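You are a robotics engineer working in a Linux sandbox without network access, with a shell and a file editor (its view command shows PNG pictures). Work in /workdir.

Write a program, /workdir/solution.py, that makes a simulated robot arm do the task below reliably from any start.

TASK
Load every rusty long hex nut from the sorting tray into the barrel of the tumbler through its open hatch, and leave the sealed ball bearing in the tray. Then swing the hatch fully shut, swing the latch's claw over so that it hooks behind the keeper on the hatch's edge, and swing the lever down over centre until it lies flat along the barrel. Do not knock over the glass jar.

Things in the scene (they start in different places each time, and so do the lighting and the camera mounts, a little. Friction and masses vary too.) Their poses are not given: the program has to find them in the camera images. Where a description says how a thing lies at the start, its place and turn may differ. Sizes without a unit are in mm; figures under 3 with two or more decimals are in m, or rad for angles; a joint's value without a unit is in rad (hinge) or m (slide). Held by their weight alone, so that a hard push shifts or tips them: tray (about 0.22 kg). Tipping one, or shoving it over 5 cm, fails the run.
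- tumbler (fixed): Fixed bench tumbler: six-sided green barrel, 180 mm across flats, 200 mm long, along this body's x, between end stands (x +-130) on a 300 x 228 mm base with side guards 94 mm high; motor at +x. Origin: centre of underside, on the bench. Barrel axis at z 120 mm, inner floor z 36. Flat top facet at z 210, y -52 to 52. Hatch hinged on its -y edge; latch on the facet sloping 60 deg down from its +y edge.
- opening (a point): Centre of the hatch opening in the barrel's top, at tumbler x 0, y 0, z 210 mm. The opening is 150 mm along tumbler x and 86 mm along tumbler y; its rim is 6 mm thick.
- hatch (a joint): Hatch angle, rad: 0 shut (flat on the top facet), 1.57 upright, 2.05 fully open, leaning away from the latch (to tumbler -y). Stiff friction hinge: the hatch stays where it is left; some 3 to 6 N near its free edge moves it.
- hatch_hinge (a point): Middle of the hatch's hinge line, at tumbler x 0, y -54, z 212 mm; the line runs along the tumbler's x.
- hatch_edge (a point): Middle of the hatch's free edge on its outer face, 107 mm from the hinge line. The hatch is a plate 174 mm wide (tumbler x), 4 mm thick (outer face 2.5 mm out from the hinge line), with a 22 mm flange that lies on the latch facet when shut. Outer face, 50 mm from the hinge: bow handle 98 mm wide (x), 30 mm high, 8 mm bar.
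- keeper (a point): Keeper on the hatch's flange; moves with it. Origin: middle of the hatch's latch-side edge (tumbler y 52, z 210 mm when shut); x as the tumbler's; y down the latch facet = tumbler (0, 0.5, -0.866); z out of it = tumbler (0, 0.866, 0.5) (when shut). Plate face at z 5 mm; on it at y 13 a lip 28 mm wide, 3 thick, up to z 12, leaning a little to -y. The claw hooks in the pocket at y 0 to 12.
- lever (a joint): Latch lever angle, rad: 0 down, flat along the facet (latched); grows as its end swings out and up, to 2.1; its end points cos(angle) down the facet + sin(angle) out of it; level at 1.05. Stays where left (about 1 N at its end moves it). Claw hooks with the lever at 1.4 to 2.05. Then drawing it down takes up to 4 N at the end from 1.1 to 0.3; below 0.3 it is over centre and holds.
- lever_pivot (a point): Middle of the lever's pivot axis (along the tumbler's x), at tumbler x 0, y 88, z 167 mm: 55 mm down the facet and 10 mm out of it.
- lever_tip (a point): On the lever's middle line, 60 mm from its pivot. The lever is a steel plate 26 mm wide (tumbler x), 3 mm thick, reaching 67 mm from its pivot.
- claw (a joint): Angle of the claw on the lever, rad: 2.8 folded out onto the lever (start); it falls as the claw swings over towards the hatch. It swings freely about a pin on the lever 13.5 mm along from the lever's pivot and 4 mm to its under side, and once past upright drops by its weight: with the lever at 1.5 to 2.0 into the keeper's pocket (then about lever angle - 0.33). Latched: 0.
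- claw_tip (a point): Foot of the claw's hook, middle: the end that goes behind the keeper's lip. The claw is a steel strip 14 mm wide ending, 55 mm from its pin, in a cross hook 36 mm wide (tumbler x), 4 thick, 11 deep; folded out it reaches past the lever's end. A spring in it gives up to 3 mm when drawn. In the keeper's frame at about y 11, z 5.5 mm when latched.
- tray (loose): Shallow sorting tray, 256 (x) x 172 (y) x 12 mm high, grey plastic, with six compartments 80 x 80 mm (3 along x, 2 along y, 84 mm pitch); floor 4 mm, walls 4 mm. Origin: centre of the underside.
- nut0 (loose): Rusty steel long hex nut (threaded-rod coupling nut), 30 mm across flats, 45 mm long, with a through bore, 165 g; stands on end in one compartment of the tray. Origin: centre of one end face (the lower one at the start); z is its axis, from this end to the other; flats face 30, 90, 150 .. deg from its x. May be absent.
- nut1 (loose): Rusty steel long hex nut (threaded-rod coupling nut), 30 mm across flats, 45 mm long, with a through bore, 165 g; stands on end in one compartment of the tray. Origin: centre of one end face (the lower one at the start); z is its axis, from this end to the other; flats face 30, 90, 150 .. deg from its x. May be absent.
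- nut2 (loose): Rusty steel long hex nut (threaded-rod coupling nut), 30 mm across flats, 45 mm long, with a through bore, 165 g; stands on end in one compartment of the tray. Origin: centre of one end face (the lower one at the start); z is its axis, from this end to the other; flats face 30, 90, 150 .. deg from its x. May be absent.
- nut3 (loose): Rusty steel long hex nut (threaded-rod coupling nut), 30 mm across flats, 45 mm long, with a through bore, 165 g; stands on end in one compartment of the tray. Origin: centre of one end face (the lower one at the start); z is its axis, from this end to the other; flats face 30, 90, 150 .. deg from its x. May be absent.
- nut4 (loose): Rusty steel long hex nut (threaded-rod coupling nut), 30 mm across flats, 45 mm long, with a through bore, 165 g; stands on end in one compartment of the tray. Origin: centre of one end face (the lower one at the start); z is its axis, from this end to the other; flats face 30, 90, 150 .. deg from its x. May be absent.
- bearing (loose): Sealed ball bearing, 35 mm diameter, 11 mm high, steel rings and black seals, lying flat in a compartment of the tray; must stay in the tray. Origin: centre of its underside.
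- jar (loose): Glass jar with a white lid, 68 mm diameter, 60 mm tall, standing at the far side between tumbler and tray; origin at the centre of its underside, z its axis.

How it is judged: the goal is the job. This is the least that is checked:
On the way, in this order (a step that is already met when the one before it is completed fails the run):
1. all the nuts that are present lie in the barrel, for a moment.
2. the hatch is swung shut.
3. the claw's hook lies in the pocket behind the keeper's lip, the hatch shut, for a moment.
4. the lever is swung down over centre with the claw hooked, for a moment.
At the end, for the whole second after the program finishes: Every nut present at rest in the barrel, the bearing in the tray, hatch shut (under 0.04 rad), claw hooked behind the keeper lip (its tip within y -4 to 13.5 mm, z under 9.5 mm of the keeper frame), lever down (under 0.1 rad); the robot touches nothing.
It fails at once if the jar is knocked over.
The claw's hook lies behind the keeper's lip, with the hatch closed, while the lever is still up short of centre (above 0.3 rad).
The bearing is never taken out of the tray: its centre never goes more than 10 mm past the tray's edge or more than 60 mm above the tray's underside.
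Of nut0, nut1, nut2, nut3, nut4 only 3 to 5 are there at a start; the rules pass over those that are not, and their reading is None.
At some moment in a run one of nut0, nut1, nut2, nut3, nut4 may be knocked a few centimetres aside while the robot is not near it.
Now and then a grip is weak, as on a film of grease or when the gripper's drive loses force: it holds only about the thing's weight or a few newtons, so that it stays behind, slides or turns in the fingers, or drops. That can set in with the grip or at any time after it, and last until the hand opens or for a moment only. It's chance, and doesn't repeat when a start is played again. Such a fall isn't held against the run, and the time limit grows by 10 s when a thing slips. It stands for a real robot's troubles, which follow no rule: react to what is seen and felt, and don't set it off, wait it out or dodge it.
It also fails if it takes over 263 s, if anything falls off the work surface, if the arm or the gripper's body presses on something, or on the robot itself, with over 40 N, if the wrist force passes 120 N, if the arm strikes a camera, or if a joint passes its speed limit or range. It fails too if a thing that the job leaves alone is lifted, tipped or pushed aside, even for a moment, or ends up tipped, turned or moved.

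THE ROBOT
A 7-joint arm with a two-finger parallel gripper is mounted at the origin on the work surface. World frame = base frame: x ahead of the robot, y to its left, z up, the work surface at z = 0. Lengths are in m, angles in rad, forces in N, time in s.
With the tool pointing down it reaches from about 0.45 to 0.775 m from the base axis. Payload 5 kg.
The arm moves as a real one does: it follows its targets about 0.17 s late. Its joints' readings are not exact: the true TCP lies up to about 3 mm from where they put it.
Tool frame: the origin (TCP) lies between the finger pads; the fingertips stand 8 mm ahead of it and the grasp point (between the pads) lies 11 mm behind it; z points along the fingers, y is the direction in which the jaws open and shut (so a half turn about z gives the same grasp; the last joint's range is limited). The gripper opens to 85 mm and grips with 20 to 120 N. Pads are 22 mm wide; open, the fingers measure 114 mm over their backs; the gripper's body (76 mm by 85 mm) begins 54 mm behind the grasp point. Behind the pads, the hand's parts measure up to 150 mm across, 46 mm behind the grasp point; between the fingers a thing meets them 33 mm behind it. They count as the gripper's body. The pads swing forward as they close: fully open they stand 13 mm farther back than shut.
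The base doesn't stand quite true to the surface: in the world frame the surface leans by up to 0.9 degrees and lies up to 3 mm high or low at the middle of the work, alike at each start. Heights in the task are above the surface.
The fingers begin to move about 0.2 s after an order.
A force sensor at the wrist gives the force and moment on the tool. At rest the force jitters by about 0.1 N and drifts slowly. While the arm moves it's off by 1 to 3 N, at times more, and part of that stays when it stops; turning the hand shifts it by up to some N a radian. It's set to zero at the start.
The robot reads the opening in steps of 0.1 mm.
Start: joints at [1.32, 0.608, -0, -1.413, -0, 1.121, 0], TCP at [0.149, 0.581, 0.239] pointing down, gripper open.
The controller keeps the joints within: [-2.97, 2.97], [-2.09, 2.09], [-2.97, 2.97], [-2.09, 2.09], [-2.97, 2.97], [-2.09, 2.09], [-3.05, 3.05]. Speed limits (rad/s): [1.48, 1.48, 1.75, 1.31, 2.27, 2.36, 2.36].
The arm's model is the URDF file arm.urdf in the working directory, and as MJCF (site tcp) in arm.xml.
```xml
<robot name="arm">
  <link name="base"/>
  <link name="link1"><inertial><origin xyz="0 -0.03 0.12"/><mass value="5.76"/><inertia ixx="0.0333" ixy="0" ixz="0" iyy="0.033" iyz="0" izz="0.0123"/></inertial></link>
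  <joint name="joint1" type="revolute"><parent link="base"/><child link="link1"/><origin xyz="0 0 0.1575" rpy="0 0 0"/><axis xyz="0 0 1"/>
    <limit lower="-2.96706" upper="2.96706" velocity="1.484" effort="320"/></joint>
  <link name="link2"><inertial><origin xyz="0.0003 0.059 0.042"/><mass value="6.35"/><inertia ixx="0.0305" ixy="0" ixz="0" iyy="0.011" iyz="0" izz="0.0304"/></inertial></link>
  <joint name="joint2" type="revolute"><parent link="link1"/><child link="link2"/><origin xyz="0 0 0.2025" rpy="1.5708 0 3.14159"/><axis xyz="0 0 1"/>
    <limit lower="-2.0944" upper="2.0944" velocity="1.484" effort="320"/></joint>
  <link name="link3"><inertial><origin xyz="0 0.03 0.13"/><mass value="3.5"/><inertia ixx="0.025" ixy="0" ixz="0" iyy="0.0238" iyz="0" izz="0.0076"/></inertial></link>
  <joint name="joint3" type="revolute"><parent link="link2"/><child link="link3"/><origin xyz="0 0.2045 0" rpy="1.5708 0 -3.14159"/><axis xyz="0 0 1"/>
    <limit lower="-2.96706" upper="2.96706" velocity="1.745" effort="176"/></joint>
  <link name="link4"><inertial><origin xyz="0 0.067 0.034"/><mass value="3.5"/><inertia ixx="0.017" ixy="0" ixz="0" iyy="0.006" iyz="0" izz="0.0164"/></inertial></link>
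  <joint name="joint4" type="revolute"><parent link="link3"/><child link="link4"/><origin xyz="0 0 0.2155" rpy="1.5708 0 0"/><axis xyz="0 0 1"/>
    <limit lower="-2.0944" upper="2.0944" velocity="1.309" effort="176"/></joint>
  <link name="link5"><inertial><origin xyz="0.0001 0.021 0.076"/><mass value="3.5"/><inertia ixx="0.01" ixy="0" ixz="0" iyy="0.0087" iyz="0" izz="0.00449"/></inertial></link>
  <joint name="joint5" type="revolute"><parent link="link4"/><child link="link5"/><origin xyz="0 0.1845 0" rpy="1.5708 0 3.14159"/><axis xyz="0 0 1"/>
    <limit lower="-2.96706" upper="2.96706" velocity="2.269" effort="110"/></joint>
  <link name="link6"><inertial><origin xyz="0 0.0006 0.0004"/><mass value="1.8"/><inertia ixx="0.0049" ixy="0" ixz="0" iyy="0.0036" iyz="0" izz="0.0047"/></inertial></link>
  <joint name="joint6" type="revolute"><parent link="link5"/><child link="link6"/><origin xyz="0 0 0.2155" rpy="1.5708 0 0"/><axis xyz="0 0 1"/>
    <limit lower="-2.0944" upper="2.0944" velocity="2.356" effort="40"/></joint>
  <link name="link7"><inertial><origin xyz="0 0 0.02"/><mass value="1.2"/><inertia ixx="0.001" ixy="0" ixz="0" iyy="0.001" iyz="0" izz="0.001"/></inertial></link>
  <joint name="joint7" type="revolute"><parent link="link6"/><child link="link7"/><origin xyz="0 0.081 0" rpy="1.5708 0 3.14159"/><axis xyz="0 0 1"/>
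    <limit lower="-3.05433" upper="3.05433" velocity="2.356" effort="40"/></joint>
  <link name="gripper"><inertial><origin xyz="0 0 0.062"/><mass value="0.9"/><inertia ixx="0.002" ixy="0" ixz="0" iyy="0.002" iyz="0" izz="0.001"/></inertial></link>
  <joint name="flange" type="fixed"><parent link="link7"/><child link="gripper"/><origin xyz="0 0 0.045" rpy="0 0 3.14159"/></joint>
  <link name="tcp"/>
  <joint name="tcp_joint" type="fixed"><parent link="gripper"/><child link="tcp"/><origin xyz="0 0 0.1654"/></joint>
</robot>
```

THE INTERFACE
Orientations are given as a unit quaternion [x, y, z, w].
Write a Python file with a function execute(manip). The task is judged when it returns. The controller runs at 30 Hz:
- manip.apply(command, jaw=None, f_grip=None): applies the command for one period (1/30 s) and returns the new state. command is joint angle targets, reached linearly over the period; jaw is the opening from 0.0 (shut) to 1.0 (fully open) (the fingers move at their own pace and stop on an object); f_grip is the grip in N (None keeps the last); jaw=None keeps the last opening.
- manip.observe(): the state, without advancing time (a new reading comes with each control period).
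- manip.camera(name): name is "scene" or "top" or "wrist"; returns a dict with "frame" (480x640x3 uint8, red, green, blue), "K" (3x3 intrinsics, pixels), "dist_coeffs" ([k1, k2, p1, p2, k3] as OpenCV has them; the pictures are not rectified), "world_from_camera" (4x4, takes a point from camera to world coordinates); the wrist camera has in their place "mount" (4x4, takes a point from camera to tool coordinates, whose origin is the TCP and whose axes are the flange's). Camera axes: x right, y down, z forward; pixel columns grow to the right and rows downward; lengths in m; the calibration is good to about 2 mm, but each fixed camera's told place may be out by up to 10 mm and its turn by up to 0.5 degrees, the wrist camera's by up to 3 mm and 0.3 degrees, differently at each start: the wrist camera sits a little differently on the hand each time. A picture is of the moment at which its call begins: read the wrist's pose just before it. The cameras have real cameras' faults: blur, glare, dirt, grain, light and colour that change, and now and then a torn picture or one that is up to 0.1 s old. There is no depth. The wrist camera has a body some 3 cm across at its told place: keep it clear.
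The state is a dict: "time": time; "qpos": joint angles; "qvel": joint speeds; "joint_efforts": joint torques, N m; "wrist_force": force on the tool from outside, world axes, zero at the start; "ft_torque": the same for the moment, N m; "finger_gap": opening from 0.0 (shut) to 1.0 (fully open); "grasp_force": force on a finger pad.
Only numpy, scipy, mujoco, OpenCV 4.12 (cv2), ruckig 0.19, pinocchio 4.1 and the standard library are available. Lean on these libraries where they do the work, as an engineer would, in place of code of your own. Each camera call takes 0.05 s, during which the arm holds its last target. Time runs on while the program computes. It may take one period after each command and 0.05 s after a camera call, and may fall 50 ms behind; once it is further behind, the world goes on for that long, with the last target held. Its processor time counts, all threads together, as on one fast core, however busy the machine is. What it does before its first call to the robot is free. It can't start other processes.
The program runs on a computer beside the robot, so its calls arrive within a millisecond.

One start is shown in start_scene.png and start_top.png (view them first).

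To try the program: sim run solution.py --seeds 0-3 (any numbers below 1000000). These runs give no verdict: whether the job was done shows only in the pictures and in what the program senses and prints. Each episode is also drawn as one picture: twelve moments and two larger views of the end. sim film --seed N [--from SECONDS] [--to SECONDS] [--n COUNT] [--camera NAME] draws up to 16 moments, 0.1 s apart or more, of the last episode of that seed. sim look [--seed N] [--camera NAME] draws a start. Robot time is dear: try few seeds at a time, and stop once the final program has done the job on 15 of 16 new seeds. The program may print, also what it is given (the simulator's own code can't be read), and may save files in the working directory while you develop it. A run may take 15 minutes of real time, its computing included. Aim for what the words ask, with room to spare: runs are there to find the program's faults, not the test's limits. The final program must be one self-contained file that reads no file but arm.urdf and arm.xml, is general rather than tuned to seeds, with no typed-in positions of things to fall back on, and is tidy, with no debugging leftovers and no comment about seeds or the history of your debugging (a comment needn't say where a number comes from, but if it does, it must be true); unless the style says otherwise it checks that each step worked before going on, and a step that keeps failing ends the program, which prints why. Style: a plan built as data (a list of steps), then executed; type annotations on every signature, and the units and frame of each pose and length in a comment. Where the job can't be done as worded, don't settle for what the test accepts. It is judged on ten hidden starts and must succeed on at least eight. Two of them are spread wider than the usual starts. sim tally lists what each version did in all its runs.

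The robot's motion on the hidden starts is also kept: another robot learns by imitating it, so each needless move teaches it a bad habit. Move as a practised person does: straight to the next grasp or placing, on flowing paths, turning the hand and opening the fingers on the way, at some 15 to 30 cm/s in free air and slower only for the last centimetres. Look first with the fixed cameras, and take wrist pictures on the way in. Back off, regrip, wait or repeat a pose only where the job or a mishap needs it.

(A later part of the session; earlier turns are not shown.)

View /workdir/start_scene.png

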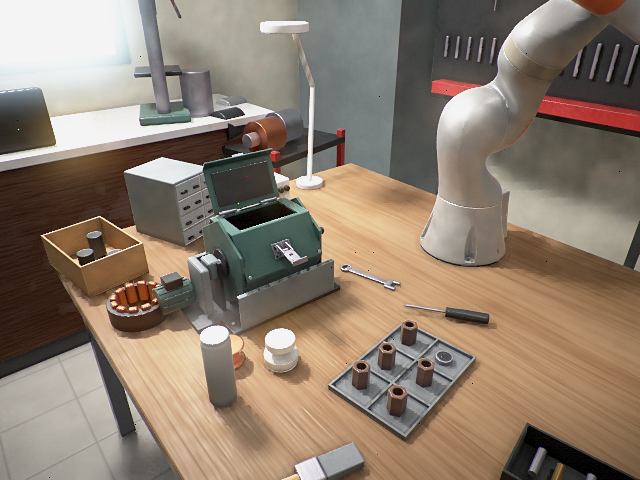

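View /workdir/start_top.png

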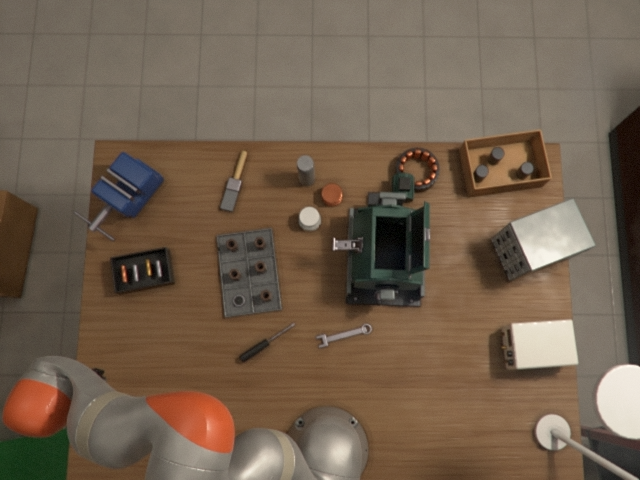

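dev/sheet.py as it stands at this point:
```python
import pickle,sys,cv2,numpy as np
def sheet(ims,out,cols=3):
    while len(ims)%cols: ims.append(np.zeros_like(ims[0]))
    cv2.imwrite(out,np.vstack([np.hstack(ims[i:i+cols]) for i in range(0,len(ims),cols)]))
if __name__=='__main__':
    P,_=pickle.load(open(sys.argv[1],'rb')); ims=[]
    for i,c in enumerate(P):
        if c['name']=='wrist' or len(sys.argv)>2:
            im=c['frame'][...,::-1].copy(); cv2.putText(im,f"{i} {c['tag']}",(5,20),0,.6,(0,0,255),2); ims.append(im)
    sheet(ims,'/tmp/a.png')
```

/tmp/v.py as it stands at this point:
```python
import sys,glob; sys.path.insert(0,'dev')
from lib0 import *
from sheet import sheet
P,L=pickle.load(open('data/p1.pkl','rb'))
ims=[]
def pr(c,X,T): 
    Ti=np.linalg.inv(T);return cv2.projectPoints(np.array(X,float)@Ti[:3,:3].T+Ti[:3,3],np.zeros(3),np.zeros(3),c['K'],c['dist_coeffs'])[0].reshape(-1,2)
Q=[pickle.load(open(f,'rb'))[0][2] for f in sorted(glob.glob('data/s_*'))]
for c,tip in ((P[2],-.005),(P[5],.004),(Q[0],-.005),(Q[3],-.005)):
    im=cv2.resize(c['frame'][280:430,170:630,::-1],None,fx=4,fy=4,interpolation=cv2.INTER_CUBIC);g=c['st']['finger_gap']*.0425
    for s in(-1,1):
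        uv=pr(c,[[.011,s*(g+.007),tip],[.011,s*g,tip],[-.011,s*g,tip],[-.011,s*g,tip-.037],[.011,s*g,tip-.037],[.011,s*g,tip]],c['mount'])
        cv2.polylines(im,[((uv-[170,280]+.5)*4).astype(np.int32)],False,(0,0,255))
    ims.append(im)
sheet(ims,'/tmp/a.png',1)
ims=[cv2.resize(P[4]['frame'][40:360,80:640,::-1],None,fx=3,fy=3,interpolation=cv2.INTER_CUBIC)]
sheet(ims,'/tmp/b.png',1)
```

```bash
cd /workdir; mkdir -p src; cat > src/a_head.py <<'E'
"""Load the rusty nuts into the tumbler, shut its hatch and fasten its toggle latch.

Lengths are in m, angles in rad, forces in N and times in s throughout.
A "frame" is a 4x4 matrix that takes a thing's own coordinates to world coordinates.
A "pose" of the hand is [x, y, z, heading, lean]: the TCP in the world frame, the compass
direction of the tool's x (the camera's side), and how far the wrist leans over that way.
"Edges" are rows of [point, unit tangent] along a thing's outline.
"""
from __future__ import annotations

from dataclasses import dataclass
from functools import cached_property
from typing import Any, Callable, Sequence

import cv2
import numpy as np
import pinocchio as pin
from scipy import ndimage

Array = np.ndarray
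Vector = Sequence[float] | Array
cv2.setNumThreads(1)

# Hand; m, tool frame.
JAW_SPAN = 0.085
PAD_HALF_WIDTH = 0.011

# Nut and tray; m, their own frames (the nut's origin is its centre, z its axis).
NUT_FLATS, NUT_LENGTH, NUT_BORE_RADIUS = 0.030, 0.045, 0.0095
NUT_RADIUS = NUT_FLATS / np.sqrt(3)
TRAY_HALF, TRAY_HEIGHT, TRAY_FLOOR, TRAY_PITCH = (0.128, 0.086), 0.012, 0.004, 0.084

# Tumbler; m, tumbler frame. Pairs are (y, z), in the plane where hatch and latch swing.
RIM_Z = 0.210
OPENING_HALF = (0.075, 0.043)
HINGE = np.array([-0.054, 0.212])
KEEPER = np.array([0.052, RIM_Z])
LEVER_PIVOT = np.array([0.0882, 0.1674])
FACET_SLOPE = -np.pi / 3  # rad, direction down the latch facet, from +y towards +z
CLAW_PIN = (0.0135, -0.004)  # m, along the lever from its pivot and out of its top face
CLAW_FOLDED = 2.8  # rad, claw joint
HATCH_OPEN = 2.05  # rad, hatch joint


class StepFailed(Exception):
    """A step did not do its job; the message says why."""


# ---------------------------------------------------------------- geometry

def frame_at(position: Vector, turn: Vector = (0, 0, 0)) -> Array:
    """Frame with its origin at `position` (m), turned by the rotation vector `turn` (rad)."""
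    return pin.SE3(pin.exp3(np.array(turn, float)), np.array(position, float)).homogeneous


def yaw_of(frame: Array) -> float:
    """Compass direction of a frame's x axis (rad, world)."""
    return float(np.arctan2(frame[1, 0], frame[0, 0]))


def wrap(angle: float) -> float:
    """The same angle within half a turn of zero (rad)."""
    return (angle + np.pi) % (2 * np.pi) - np.pi


def to_outer(frame: Array, points: Vector) -> Array:
    """Points (m) from a frame's own coordinates to those the frame is given in."""
    return np.asarray(points) @ frame[:3, :3].T + frame[:3, 3]


def to_inner(frame: Array, points: Vector) -> Array:
    """Points (m) into a frame's own coordinates."""
    return (np.asarray(points) - frame[:3, 3]) @ frame[:3, :3]


def unit(vectors: Array) -> Array:
    """The vectors along the last axis, scaled to length one."""
    return vectors / np.linalg.norm(vectors, axis=-1, keepdims=True)


def swung(origin: Array, direction: float, along: float, out: float = 0.0) -> Array:
    """Point (y, z; m, tumbler frame) on a link that leaves `origin` towards `direction`."""
    c, s = np.cos(direction), np.sin(direction)
    return origin + [along * c - out * s, along * s + out * c]


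def box_corners(x: Vector, y: Vector, z: Vector) -> Array:
    """Every combination of the given coordinates (m), as rows."""
    return np.stack(np.meshgrid(x, y, z), -1).reshape(-1, 3)


def line(start: Vector, end: Vector, count: int) -> Array:
    """Edges spread along a straight line (m), short of its ends."""
    span = np.subtract(end, start)
    shares = (np.arange(count)[:, None] + 1) / (count + 1)
    return np.hstack([start + shares * span, np.tile(unit(span), (count, 1))])


def placed(frame: Array, edges: Array) -> Array:
    """Edges from a frame's own coordinates to the world's."""
    return np.hstack([to_outer(frame, edges[:, :3]), edges[:, 3:] @ frame[:3, :3].T])


def fingertip(gap: float) -> float:
    """How far the fingertips stand ahead of the TCP (m) with the pads `gap` (m) apart."""
    return 0.008 - 0.013 * (max(gap, 0.0) / JAW_SPAN) ** 2.5


def tool_frame(pose: Array) -> Array:
    """The tool's frame for a pose of the hand."""
    return (frame_at(pose[:3], (0, 0, pose[3])) @ frame_at((0, 0, 0), (0, pose[4], 0))
            @ np.diag([1.0, -1.0, -1.0, 1.0]))


E
cat > src/b_vision.py <<'E'
# ---------------------------------------------------------------- pictures

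@dataclass
class View:
    """One picture and the camera that took it."""
    rgb: Array
    intrinsics: Array  # pixels
    distortion: Array
    frame: Array  # world from camera
    hidden: Array | None = None  # non-zero at the pixels that the hand covers

    @cached_property
    def log_rgb(self) -> Array:
        """Smoothed log colours, whose differences hardly depend on exposure or tint."""
        return cv2.log(cv2.GaussianBlur(self.rgb.astype(np.float32), (5, 5), 1.0) + 20)

    @cached_property
    def edge_floor(self) -> float:
        """Squared colour step over two pixels below which it is only grain or texture."""
        rows = self.log_rgb[::8]
        return 4 * float(np.median(((rows[:, 2::4] - rows[:, :-2:4]) ** 2).sum(-1))) + 0.002

    def project(self, points: Array) -> Array:
        """Pixel (column, row) of world points (m)."""
        local = to_inner(self.frame, points).astype(np.float32)
        xy = local[..., :2] / np.maximum(local[..., 2:], 1e-3)
        r2 = np.minimum(xy[..., :1] ** 2 + xy[..., 1:] ** 2, 4)
        k1, k2, _, _, k3 = self.distortion.astype(np.float32)
        xy *= 1 + r2 * (k1 + r2 * (k2 + r2 * k3))
        return (xy * np.diag(self.intrinsics)[:2] + self.intrinsics[:2, 2]).astype(np.float32)

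    def sample(self, points: Array) -> tuple[Array, Array]:
        """Log colours at a 2-D array of world points (m), and which of them are in sight."""
        pixels = self.project(points)
        hidden = np.zeros(self.rgb.shape[:2], np.uint8) if self.hidden is None else self.hidden
        seen = cv2.remap(hidden, pixels, None, cv2.INTER_NEAREST, borderValue=1) == 0
        return cv2.remap(self.log_rgb, pixels, None, cv2.INTER_LINEAR,
                         borderMode=cv2.BORDER_REPLICATE), seen

    def pixel_steps(self, edges: Array) -> tuple[Array, Array]:
        """World steps (m) that cross and that follow each edge by one pixel."""
        rays = edges[:, :3] - self.frame[:3, 3]
        size = (rays @ self.frame[:3, 2:3]) / self.intrinsics[0, 0]
        across = unit(np.cross(rays, edges[:, 3:]))
        return across * size, np.cross(unit(rays), across) * size

    def edge_match(self, edges: Array) -> Array:
        """Per edge: near 1 if the picture has an edge there, near 0 if not, nan if unseen."""
        across, along = self.pixel_steps(edges)
        colours, seen = self.sample(edges[:, None, :3]
                                    + np.stack([across, -across, along, -along], 1))
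        cross, follow = ((colours[:, ::2] - colours[:, 1::2]) ** 2).sum(-1).T
        return np.where(seen.all(1), (cross - follow) / (cross + follow + self.edge_floor), np.nan)

    def support(self, edges: Array) -> float:
        """Mean match of an outline (world); zero if less than half of it is in sight."""
        match = self.edge_match(edges)
        return float(np.nanmean(match)) if np.isfinite(match).mean() > 0.5 else 0.0


class Plan:
    """A view redrawn onto the xy plane of a frame: rows run along its x, columns along its y."""

    def __init__(self, view: View, frame: Array, half: Vector, cell: float) -> None:
        """`half` (x, y) is the reach from the frame's origin and `cell` a pixel's size (m)."""
        self.view, self.frame, self.cell = view, frame, cell
        self.middle = np.round(np.divide(half, cell)).astype(int)
        self.xy = (np.indices(2 * self.middle + 1).transpose(1, 2, 0) - self.middle) * cell
        self.points = self.xy @ frame[:3, :2].T + frame[:3, 3]
        self.colours, self.seen = view.sample(self.points)
        self.warmth = self.colours[..., 0] - self.colours[..., 2]

    @cached_property
    def directions(self) -> Array:
        """Each pixel's edge direction, as the cosine and sine of twice its normal's angle."""
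        gx = cv2.Sobel(self.colours, cv2.CV_32F, 0, 1, scale=0.25)
        gy = cv2.Sobel(self.colours, cv2.CV_32F, 1, 0, scale=0.25)
        xx, yy, xy = (cv2.transform(g, np.ones((1, 3))) for g in (gx * gx, gy * gy, gx * gy))
        weight = self.seen / (xx + yy + 2 * self.view.edge_floor)
        field = np.dstack([(xx - yy) * weight, 2 * xy * weight]).astype(np.float32)
        return cv2.GaussianBlur(field, (3, 3), 0.6)

    def outline_scores(self, edges: Array) -> Array:
        """Match of an outline (world, about the frame's origin) shifted to every pixel."""
        eye = to_inner(self.frame, self.view.frame[:3, 3])
        ends = to_inner(self.frame, np.stack([edges[:, :3], edges[:, :3] + 1e-3 * edges[:, 3:]]))
        ends = (eye + (ends - eye) * eye[2] / (eye[2] - ends[..., 2:]))[..., :2] / self.cell
        tx, ty = unit(ends[1] - ends[0]).T
        cells = np.round(ends[0]).astype(int)
        reach = np.abs(cells).max(0)
        kernel = np.zeros((*(2 * reach + 1), 2), np.float32)
        np.add.at(kernel, tuple((cells + reach).T), np.c_[ty ** 2 - tx ** 2, -2 * tx * ty])
        padded = np.pad(self.directions, [(reach[0],) * 2, (reach[1],) * 2, (0, 0)])
        return cv2.matchTemplate(padded, kernel / len(edges), cv2.TM_CCORR)


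def peaks(scores: Array, spacing: int, least: float) -> list[tuple[int, int]]:
    """Pixels of the local maxima above `least`, best first."""
    found = np.argwhere((scores == ndimage.maximum_filter(scores, spacing)) & (scores > least))
    return sorted(map(tuple, found), key=lambda pixel: -scores[pixel])


def fit_frame(sightings: Sequence[tuple[View, Array]], guess: Array, slack: Vector,
              reaches: Sequence[int] = (5, 3, 2)) -> Array:
    """Move a thing's frame until its edges (own frame) lie on those of the pictures.

    `slack` is the doubt in the guess, along (m) and about (rad) the world's axes, and
    `reaches` says how far to search across the edges in each round (pixels).
    """
    frame, moved, prior = guess.copy(), np.zeros(6), np.diag(1 / np.square(slack))
    for reach in reaches:
        rows, offsets, weights = [], [], []
        steps = np.arange(-reach - 2, reach + 3)
        for view, outline in sightings:
            edges = placed(frame, outline)
            across, _ = view.pixel_steps(edges)
            colours, seen = view.sample(edges[:, None, :3] + steps[:, None] * across[:, None])
            strength = np.linalg.norm(colours[:, 2:] - colours[:, :-2], axis=-1)
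            best = 1 + (strength * np.exp(-0.3 * (steps[1:-1] / reach) ** 2))[:, 1:-1].argmax(1)
            left, top, right = (strength[np.arange(len(best)), best + k] for k in (-1, 0, 1))
            between = 0.5 * (right - left) / np.maximum(2 * top - left - right, 1e-6)
            per_metre = across / (across ** 2).sum(1, keepdims=True)
            rows.append(np.hstack([per_metre, np.cross(edges[:, :3] - frame[:3, 3], per_metre)]))
            offsets.append(steps[best + 1] + between.clip(-0.5, 0.5))
            weights.append(seen.all(1) * (top >= np.maximum(left, right))
                           * top ** 2 / (top ** 2 + view.edge_floor))
        jacobian, offset, weight = map(np.concatenate, (rows, offsets, weights))
        change = np.zeros(6)
        for scale in np.geomspace(reach, 0.8, 5):
            weighted = jacobian.T * weight / (1 + ((offset - jacobian @ change) / scale) ** 2) ** 2
            change = np.linalg.solve(weighted @ jacobian + prior, weighted @ offset - prior @ moved)
        moved += change
        frame[:3, :3] = pin.exp3(change[3:]) @ frame[:3, :3]
        frame[:3, 3] += change[:3]
    return frame


def locate(view: View, outline: Array, guess: Array, height: float, half: Vector,
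           slack: Vector) -> Array:
    """Search within a few cm of `guess` for an outline that lies near `height` (m, own frame)."""
    plan = Plan(view, guess @ frame_at((0, 0, height)), np.add(half, 0.035), 0.002)
    near = np.linalg.norm(plan.xy, axis=-1) < 0.035
    turned = [guess @ frame_at((0, 0, 0), (0, 0, turn)) for turn in (-0.03, 0, 0.03)]
    scores = np.array([plan.outline_scores(placed(frame, outline)) * near for frame in turned])
    which, *pixel = np.unravel_index(scores.argmax(), scores.shape)
    start = frame_at(plan.points[tuple(pixel)] - plan.frame[:3, 3]) @ turned[which]
    return fit_frame([(view, outline)], start, slack, (8, 5, 3, 2))


# ---------------------------------------------------------------- outlines

def pad_outline() -> Array:
    """The tips and inner edges of the fully open pads as the wrist camera sees them (tool)."""
    tip, parts = fingertip(JAW_SPAN), []
    for side in (-1, 1):
        y = side * 0.0432
        parts += [line((-0.008, y, tip), (0.008, y, tip), 12),
                  line((0.0095, y, tip), (0.0095, y + side * 0.007, tip), 10),
                  line((-0.011, y, tip - 0.003), (-0.011, y, tip - 0.022), 10)]
    return np.vstack(parts)


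def hand_mask(camera: View, gap: float, holding: bool) -> Array:
    """Pixels that the hand covers; `camera` is given in the tool frame and `gap` in m."""
    half, parts = gap / 2, [box_corners((-0.04, 0.036), (-0.06, 0.06), (-0.075, -0.08))]
    for side in (-1, 1):
        parts += [box_corners((-0.012, 0.012), side * (half + np.array([-0.001, 0.011])),
                              (-0.04, fingertip(gap) + 0.001)),
                  box_corners((-0.008, 0.008), side * (half + np.array([0.004, 0.017])),
                              (-0.04, fingertip(gap) - 0.006)),
                  box_corners((-0.02, 0.016), side * np.array([half, 0.08]),
                              (-0.075, fingertip(gap) - 0.042))]
    if holding:
        parts.append(box_corners((-0.025, 0.025), (-half, half), (-0.03, 0.03)))
    mask = np.zeros(camera.rgb.shape[:2], np.uint8)
    for part in parts:
        cv2.fillConvexPoly(mask, cv2.convexHull(camera.project(part).astype(np.int32)), 1)
    return mask


def tray_outline() -> Array:
    """Both upper edges of every wall of the tray (tray frame)."""
    (x, y), z, parts = TRAY_HALF, TRAY_HEIGHT, []
    for face in (-0.002, 0.002):
        for wall in np.arange(-1.5, 2) * TRAY_PITCH + face:
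            parts.append(line((wall, -y, z), (wall, y, z), 14))
        for wall in np.arange(-1, 2) * TRAY_PITCH + face:
            parts.append(line((-x, wall, z), (x, wall, z), 21))
    return np.vstack(parts)


def opening_outline(eye: Array) -> Array:
    """Where the rim meets the dark inside, seen from `eye` (m, tumbler frame)."""
    (x, y), parts = OPENING_HALF, []
    for side in (-1, 1):
        z = RIM_Z - 0.006 * (side * eye[0] < x)
        parts.append(line((side * x, -y, z), (side * x, y, z), 16))
        z = RIM_Z - 0.006 * (side * eye[1] < y)
        parts.append(line((-x, side * y, z), (x, side * y, z), 24))
    return np.vstack(parts)


def facet_outline() -> Array:
    """The latch facet's lower edge and the plate that carries the lever (tumbler frame)."""
    low = swung(KEEPER, FACET_SLOPE, 0.104)
    top, bottom = (swung(KEEPER, FACET_SLOPE, along, 0.0025) for along in (0.043, 0.077))
    parts = [line((-0.022, *top), (0.022, *top), 16)]
    for side in (-1, 1):
        parts += [line((side * 0.022, *top), (side * 0.022, *bottom), 14),
                  line((side * 0.025, *low), (side * 0.09, *low), 10)]
    return np.vstack(parts)


def nut_outline(eye: Array, end_only: bool) -> Array:
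    """A nut's edges that show from `eye` (m, nut frame), or only those of the nearer end."""
    corners = np.arange(7) * np.pi / 3
    ring = NUT_RADIUS * np.c_[np.cos(corners), np.sin(corners)]
    facing = unit(ring[:-1] + ring[1:]) @ eye[:2] > NUT_FLATS / 2
    near, parts = np.copysign(NUT_LENGTH / 2, eye[2]), []
    end_shows = abs(eye[2]) > NUT_LENGTH / 2
    for k in range(6):
        if end_shows or facing[k]:
            parts.append(line((*ring[k], near), (*ring[k + 1], near), 5))
        if facing[k] and not end_only:
            parts.append(line((*ring[k], -near), (*ring[k + 1], -near), 5))
        if (facing[k] or facing[k - 1]) and not end_only:
            parts.append(line((*ring[k], near), (*ring[k], -near),
                              5 if facing[k] and facing[k - 1] else 11))
    if abs(eye[2]) - NUT_LENGTH / 2 > 0.4 * np.linalg.norm(eye):
        c, s = np.cos(np.arange(16) * np.pi / 8), np.sin(np.arange(16) * np.pi / 8)
        parts.append(np.c_[NUT_BORE_RADIUS * c, NUT_BORE_RADIUS * s, [near] * 16, -s, c, 0 * c])
    return np.vstack(parts)


# ---------------------------------------------------------------- finding things

def find_patch(plan: Plan, features: Sequence[Array],
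               draw: Callable[[Array, Array], Sequence[Array]]) -> tuple[Array, float]:
    """Frame and correlation of the best match between feature maps and their drawings.

    `draw` is given the distances |x| and |y| (m) from the middle of the thing sought.
    """
    reach = round(0.16 / plan.cell)
    x, y = (np.indices((2 * reach + 1,) * 2) - reach) * plan.cell

    def best_of(yaws: Array, rows: slice, columns: slice) -> tuple[float, float, int, int]:
        results = []
        for yaw in yaws:
            c, s = np.cos(yaw), np.sin(yaw)
            drawings = draw(abs(c * x + s * y), abs(c * y - s * x))
            scores = sum(cv2.matchTemplate(feature[rows, columns], np.float32(drawing),
                                           cv2.TM_CCOEFF_NORMED)
                         for feature, drawing in zip(features, drawings)) / len(features)
            _, score, _, (column, row) = cv2.minMaxLoc(scores)
            results.append((score, yaw, rows.start + row, columns.start + column))
        return max(results)

    _, yaw, row, column = best_of(np.arange(-6, 6) * np.pi / 12, slice(0, None), slice(0, None))
    score, yaw, row, column = best_of(yaw + np.arange(-6, 7) * 0.03, *(
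        slice(max(first - 5, 0), first + 2 * reach + 6) for first in (row, column)))
    return frame_at((*plan.points[row + reach, column + reach, :2], 0), (0, 0, yaw)), score


def bench_plan(view: View, height: float) -> Plan:
    """Everything in front of the robot, at `height` (m, world)."""
    return Plan(view, frame_at((0.55, 0, height)), (0.4, 0.75), 0.005)


def find_tray(top: View) -> Array:
    """The tray's frame: a grey oblong on the warm wood."""
    def draw(x: Array, y: Array) -> list[Array]:
        outside = np.maximum(x - TRAY_HALF[0], y - TRAY_HALF[1])
        return [np.clip(outside / 0.005, -0.5, 0.5)]

    plan = bench_plan(top, TRAY_HEIGHT)
    green = np.maximum(2 * plan.colours[..., 1] - plan.colours[..., 0] - plan.colours[..., 2], 0)
    frame, score = find_patch(plan, [plan.warmth + green], draw)
    if score < 0.45:
        raise StepFailed("the top camera shows no tray")
    return frame


def find_tumbler(top: View, tray: Array) -> Array:
    """The tumbler's frame: a dark opening in a green barrel, with its latch towards the tray."""
    def draw(x: Array, y: Array) -> list[Array]:
        outside = np.maximum(x - OPENING_HALF[0], y - OPENING_HALF[1])
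        opening = np.clip(0.5 - outside / 0.005, 0, 1)
        return [((x < 0.1) & (y < 0.1)) - opening, -opening]

    plan = bench_plan(top, RIM_Z)
    red, green, blue = cv2.split(plan.colours)
    frame, score = find_patch(plan, [np.clip(green - red, 0, 0.3), green], draw)
    if score < 0.35:
        raise StepFailed("the top camera shows no open tumbler")
    if to_inner(frame, tray[:3, 3])[1] < 0:
        frame = frame @ frame_at((0, 0, 0), (0, 0, np.pi))
    return fit_frame([(top, opening_outline(to_inner(frame, top.frame[:3, 3])))], frame,
                     (0.01, 0.01, 1e-4, 1e-4, 1e-4, 0.1), (3, 2, 2))


def find_jar(top: View, tumbler: Array, tray: Array) -> Array:
    """Middle of the jar's lid (m, world): the whitest disc between the tumbler and the tray."""
    plan = Plan(top, frame_at((tumbler[:3, 3] + tray[:3, 3]) / 2 + [0, 0, 0.06]),
                (0.25, 0.17), 0.004)
    lid = cv2.erode(plan.colours[..., 2], cv2.getStructuringElement(cv2.MORPH_ELLIPSE, (11, 11)))
    return plan.points[np.unravel_index(cv2.blur(lid, (3, 3)).argmax(), lid.shape)]


def tray_and_wood(view: View, tray: Array) -> tuple[float, float]:
    """Warmth (log of red over blue) of the tray and of the wood around it; nan if unseen."""
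    plan = Plan(view, tray, np.add(TRAY_HALF, 0.08), 0.008)
    outside = (np.abs(plan.xy) - TRAY_HALF).max(-1)
    parts = [plan.warmth[plan.seen & part] for part in (outside < -0.01, outside > 0.015)]
    grey, wood = (float(np.median(part)) if part.size > 30 else np.nan for part in parts)
    return grey, wood


def find_rust(top: View, tray: Array) -> list[Array]:
    """Centres (m, world) of the nuts in the tray: warm spots on its grey."""
    grey, wood = tray_and_wood(top, tray)
    plan = Plan(top, tray @ frame_at((0, 0, 0.03)), np.subtract(TRAY_HALF, 0.008), 0.003)
    rust = cv2.GaussianBlur((plan.warmth - grey) / (wood - grey), (0, 0), 2.2)
    inside = (np.subtract(TRAY_HALF, 0.018) > np.abs(plan.xy)).all(-1)
    return [plan.points[pixel] for pixel in peaks(rust, 17, 0.22) if inside[pixel]]


@dataclass
class Nut:
    frame: Array  # origin at its centre, z along its axis, x through a corner
    standing: bool = True
    support: float = 0.0  # how well its outline matched a wrist picture; zero until it has

    @property
    def centre(self) -> Array:
        """m, world."""
        return self.frame[:3, 3]


def find_nuts(view: View, tray: Array, about: Array, half: Vector, standing: bool) -> list[Nut]:
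    """The standing or the lying nuts within `half` (m, along the tray's x and y) of `about`."""
    grey, wood = tray_and_wood(view, tray)
    x, y, _ = to_inner(tray, about)
    if standing:
        middle, turns = NUT_LENGTH / 2, np.arange(5) * np.pi / 15
        posture, slack = np.eye(4), (0.005, 0.005, 0.001, 0.02, 0.02, 0.2)
    else:
        middle, turns = NUT_FLATS / 2, np.arange(18) * np.pi / 18
        posture, slack = frame_at((0, 0, 0), (np.pi / 2, 0, 0)), (0.005, 0.005, 0.002, 0.1, 0.1, 0.2)
    base = tray @ frame_at((x, y, TRAY_FLOOR + middle))
    plan = Plan(view, base @ frame_at((0, 0, middle if standing else 0)), half, 0.00125)
    frames = [base @ frame_at((0, 0, 0), (0, 0, turn)) @ posture for turn in turns]

    def outline(frame: Array) -> Array:
        return nut_outline(to_inner(frame, view.frame[:3, 3]), standing)

    scores = np.array([plan.outline_scores(placed(frame, outline(frame))) for frame in frames])
    least = grey + 0.3 * (wood - grey) if np.isfinite(grey) else np.median(plan.warmth) - 0.15
    rusty = cv2.blur(np.float32(plan.warmth > least), (21, 21)) > 0.5
    nuts = []
    for pixel in peaks(scores.max(0) * rusty, 17, 0.22)[:6]:
        frame = frames[scores[:, pixel[0], pixel[1]].argmax()]
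        frame = frame_at(plan.points[pixel] - plan.frame[:3, 3]) @ frame
        if (np.abs(to_inner(tray, frame[:3, 3])[:2]) > TRAY_HALF).any():
            frame[2, 3] -= TRAY_FLOOR
        edges = outline(frame)
        frame = fit_frame([(view, edges)], frame, slack, (4, 2))
        nuts.append(Nut(frame, standing, view.support(placed(frame, edges))))
    return nuts


E
cat > dev/t1.py <<'E'
import sys,glob,pickle,time; sys.path.insert(0,'dev')
exec(open('src/a_head.py').read()+open('src/b_vision.py').read())
from sheet import sheet
np.set_printoptions(precision=3,suppress=True,linewidth=150)
def V(c):
    v=View(c['frame'],c['K'],c['dist_coeffs'],c['T'])
    if c['name']=='wrist': v.hidden=hand_mask(View(c['frame'],c['K'],c['dist_coeffs'],c['mount']),c['st']['finger_gap']*.085,False)
    return v
def dots(im,v,e,col=(0,0,255),s=1):
    for p in v.project(e[:,:3]): cv2.circle(im,tuple(((p+.5)*s-.5).round().astype(int).tolist()),1,col,-1)
E
cat > /tmp/v.py <<'E'
from __future__ import annotations
exec(open('dev/t1.py').read())
ims=[];off=[]
for f in sorted(glob.glob('data/s_*'))+['data/p1.pkl']:
    P,_=pickle.load(open(f,'rb')); top=V(P[0]); t=time.process_time()
    tray=find_tray(top); tum=find_tumbler(top,tray); jar=find_jar(top,tum,tray); R=find_rust(top,tray); t=time.process_time()-t
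    w=P[2]; wv=View(w['frame'],w['K'],w['dist_coeffs'],w['mount'])
    F=fit_frame([(wv,pad_outline())],np.eye(4),(.003,.003,.003,1e-4,1e-4,1e-4),(12,6,3,2)); off.append(F[:3,3]*1000)
    print(f'{t:.2f}',tray[:2,3],round(yaw_of(tray),2),tum[:2,3],round(yaw_of(tum),2),len(R),F[:3,3]*1000,round(wv.support(placed(F,pad_outline())),2))
    im=cv2.resize(P[0]['frame'][...,::-1],None,fx=2,fy=2); dots(im,top,placed(tray,tray_outline())[::2],s=2);dots(im,top,placed(tum,opening_outline(to_inner(tum,top.frame[:3,3]))),s=2)
    for p in R+[jar]: cv2.circle(im,tuple((top.project(p)*2).astype(int).tolist()),9,(0,255,0))
    ims.append(im[340:700,330:950])
print(np.mean(off,0),np.std(off,0))
sheet(ims,'/tmp/a.png',3)
E
python /tmp/v.py
```

View /tmp/a.png

```text
0.55 [0.535 0.165] -0.12 [ 0.505 -0.234] 0.11 4 [0.087 0.149 0.069] 0.96
0.36 [0.515 0.12 ] -0.09 [ 0.559 -0.159] -0.18 5 [ 0.652 -0.031  3.703] 0.94
0.34 [0.465 0.27 ] -0.14 [ 0.557 -0.138] -0.1 3 [2.041 0.632 2.592] 0.97
0.31 [0.505 0.155] 0.03 [ 0.545 -0.16 ] -0.01 5 [-2.242  0.488  1.402] 0.93
0.39 [0.52  0.195] 0.0 [ 0.531 -0.121] 0.01 3 [-0.257  0.939 -0.827] 0.93
0.34 [0.565 0.28 ] 0.12 [ 0.575 -0.176] 0.1 5 [0.001 1.215 0.454] 0.96
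0.35 [0.44 0.27] 0.09 [ 0.548 -0.131] -0.11 4 [ 0.012 -0.842  0.486] 0.96
0.34 [0.47 0.28] -0.09 [ 0.544 -0.155] -0.1 5 [-0.751 -1.027  0.468] 0.97
0.37 [0.47  0.245] 0.09 [ 0.567 -0.183] -0.16 4 [-1.75  -1.944  2.256] 0.97
0.40 [0.525 0.25 ] 0.12 [ 0.561 -0.187] 0.09 3 [ 1.    -0.19  -0.782] 0.97
0.30 [0.505 0.135] 0.06 [ 0.552 -0.2  ] -0.13 3 [-2.476  0.684  2.029] 0.96
0.32 [0.52 0.23] -0.14 [ 0.575 -0.127] -0.09 2 [ 0.125  1.604 -0.569] 0.88
0.33 [0.535 0.23 ] 0.06 [ 0.559 -0.164] 0.15 5 [-1.373  0.743  0.71 ] 0.95
0.32 [0.505 0.265] -0.06 [ 0.548 -0.131] -0.18 3 [ 0.62  -2.622 -0.901] 0.95
0.34 [0.53 0.32] 0.06 [ 0.551 -0.18 ] -0.21 4 [-1.614  0.878  0.773] 0.95
[-0.395  0.045  0.791] [1.238 1.149 1.327]
```

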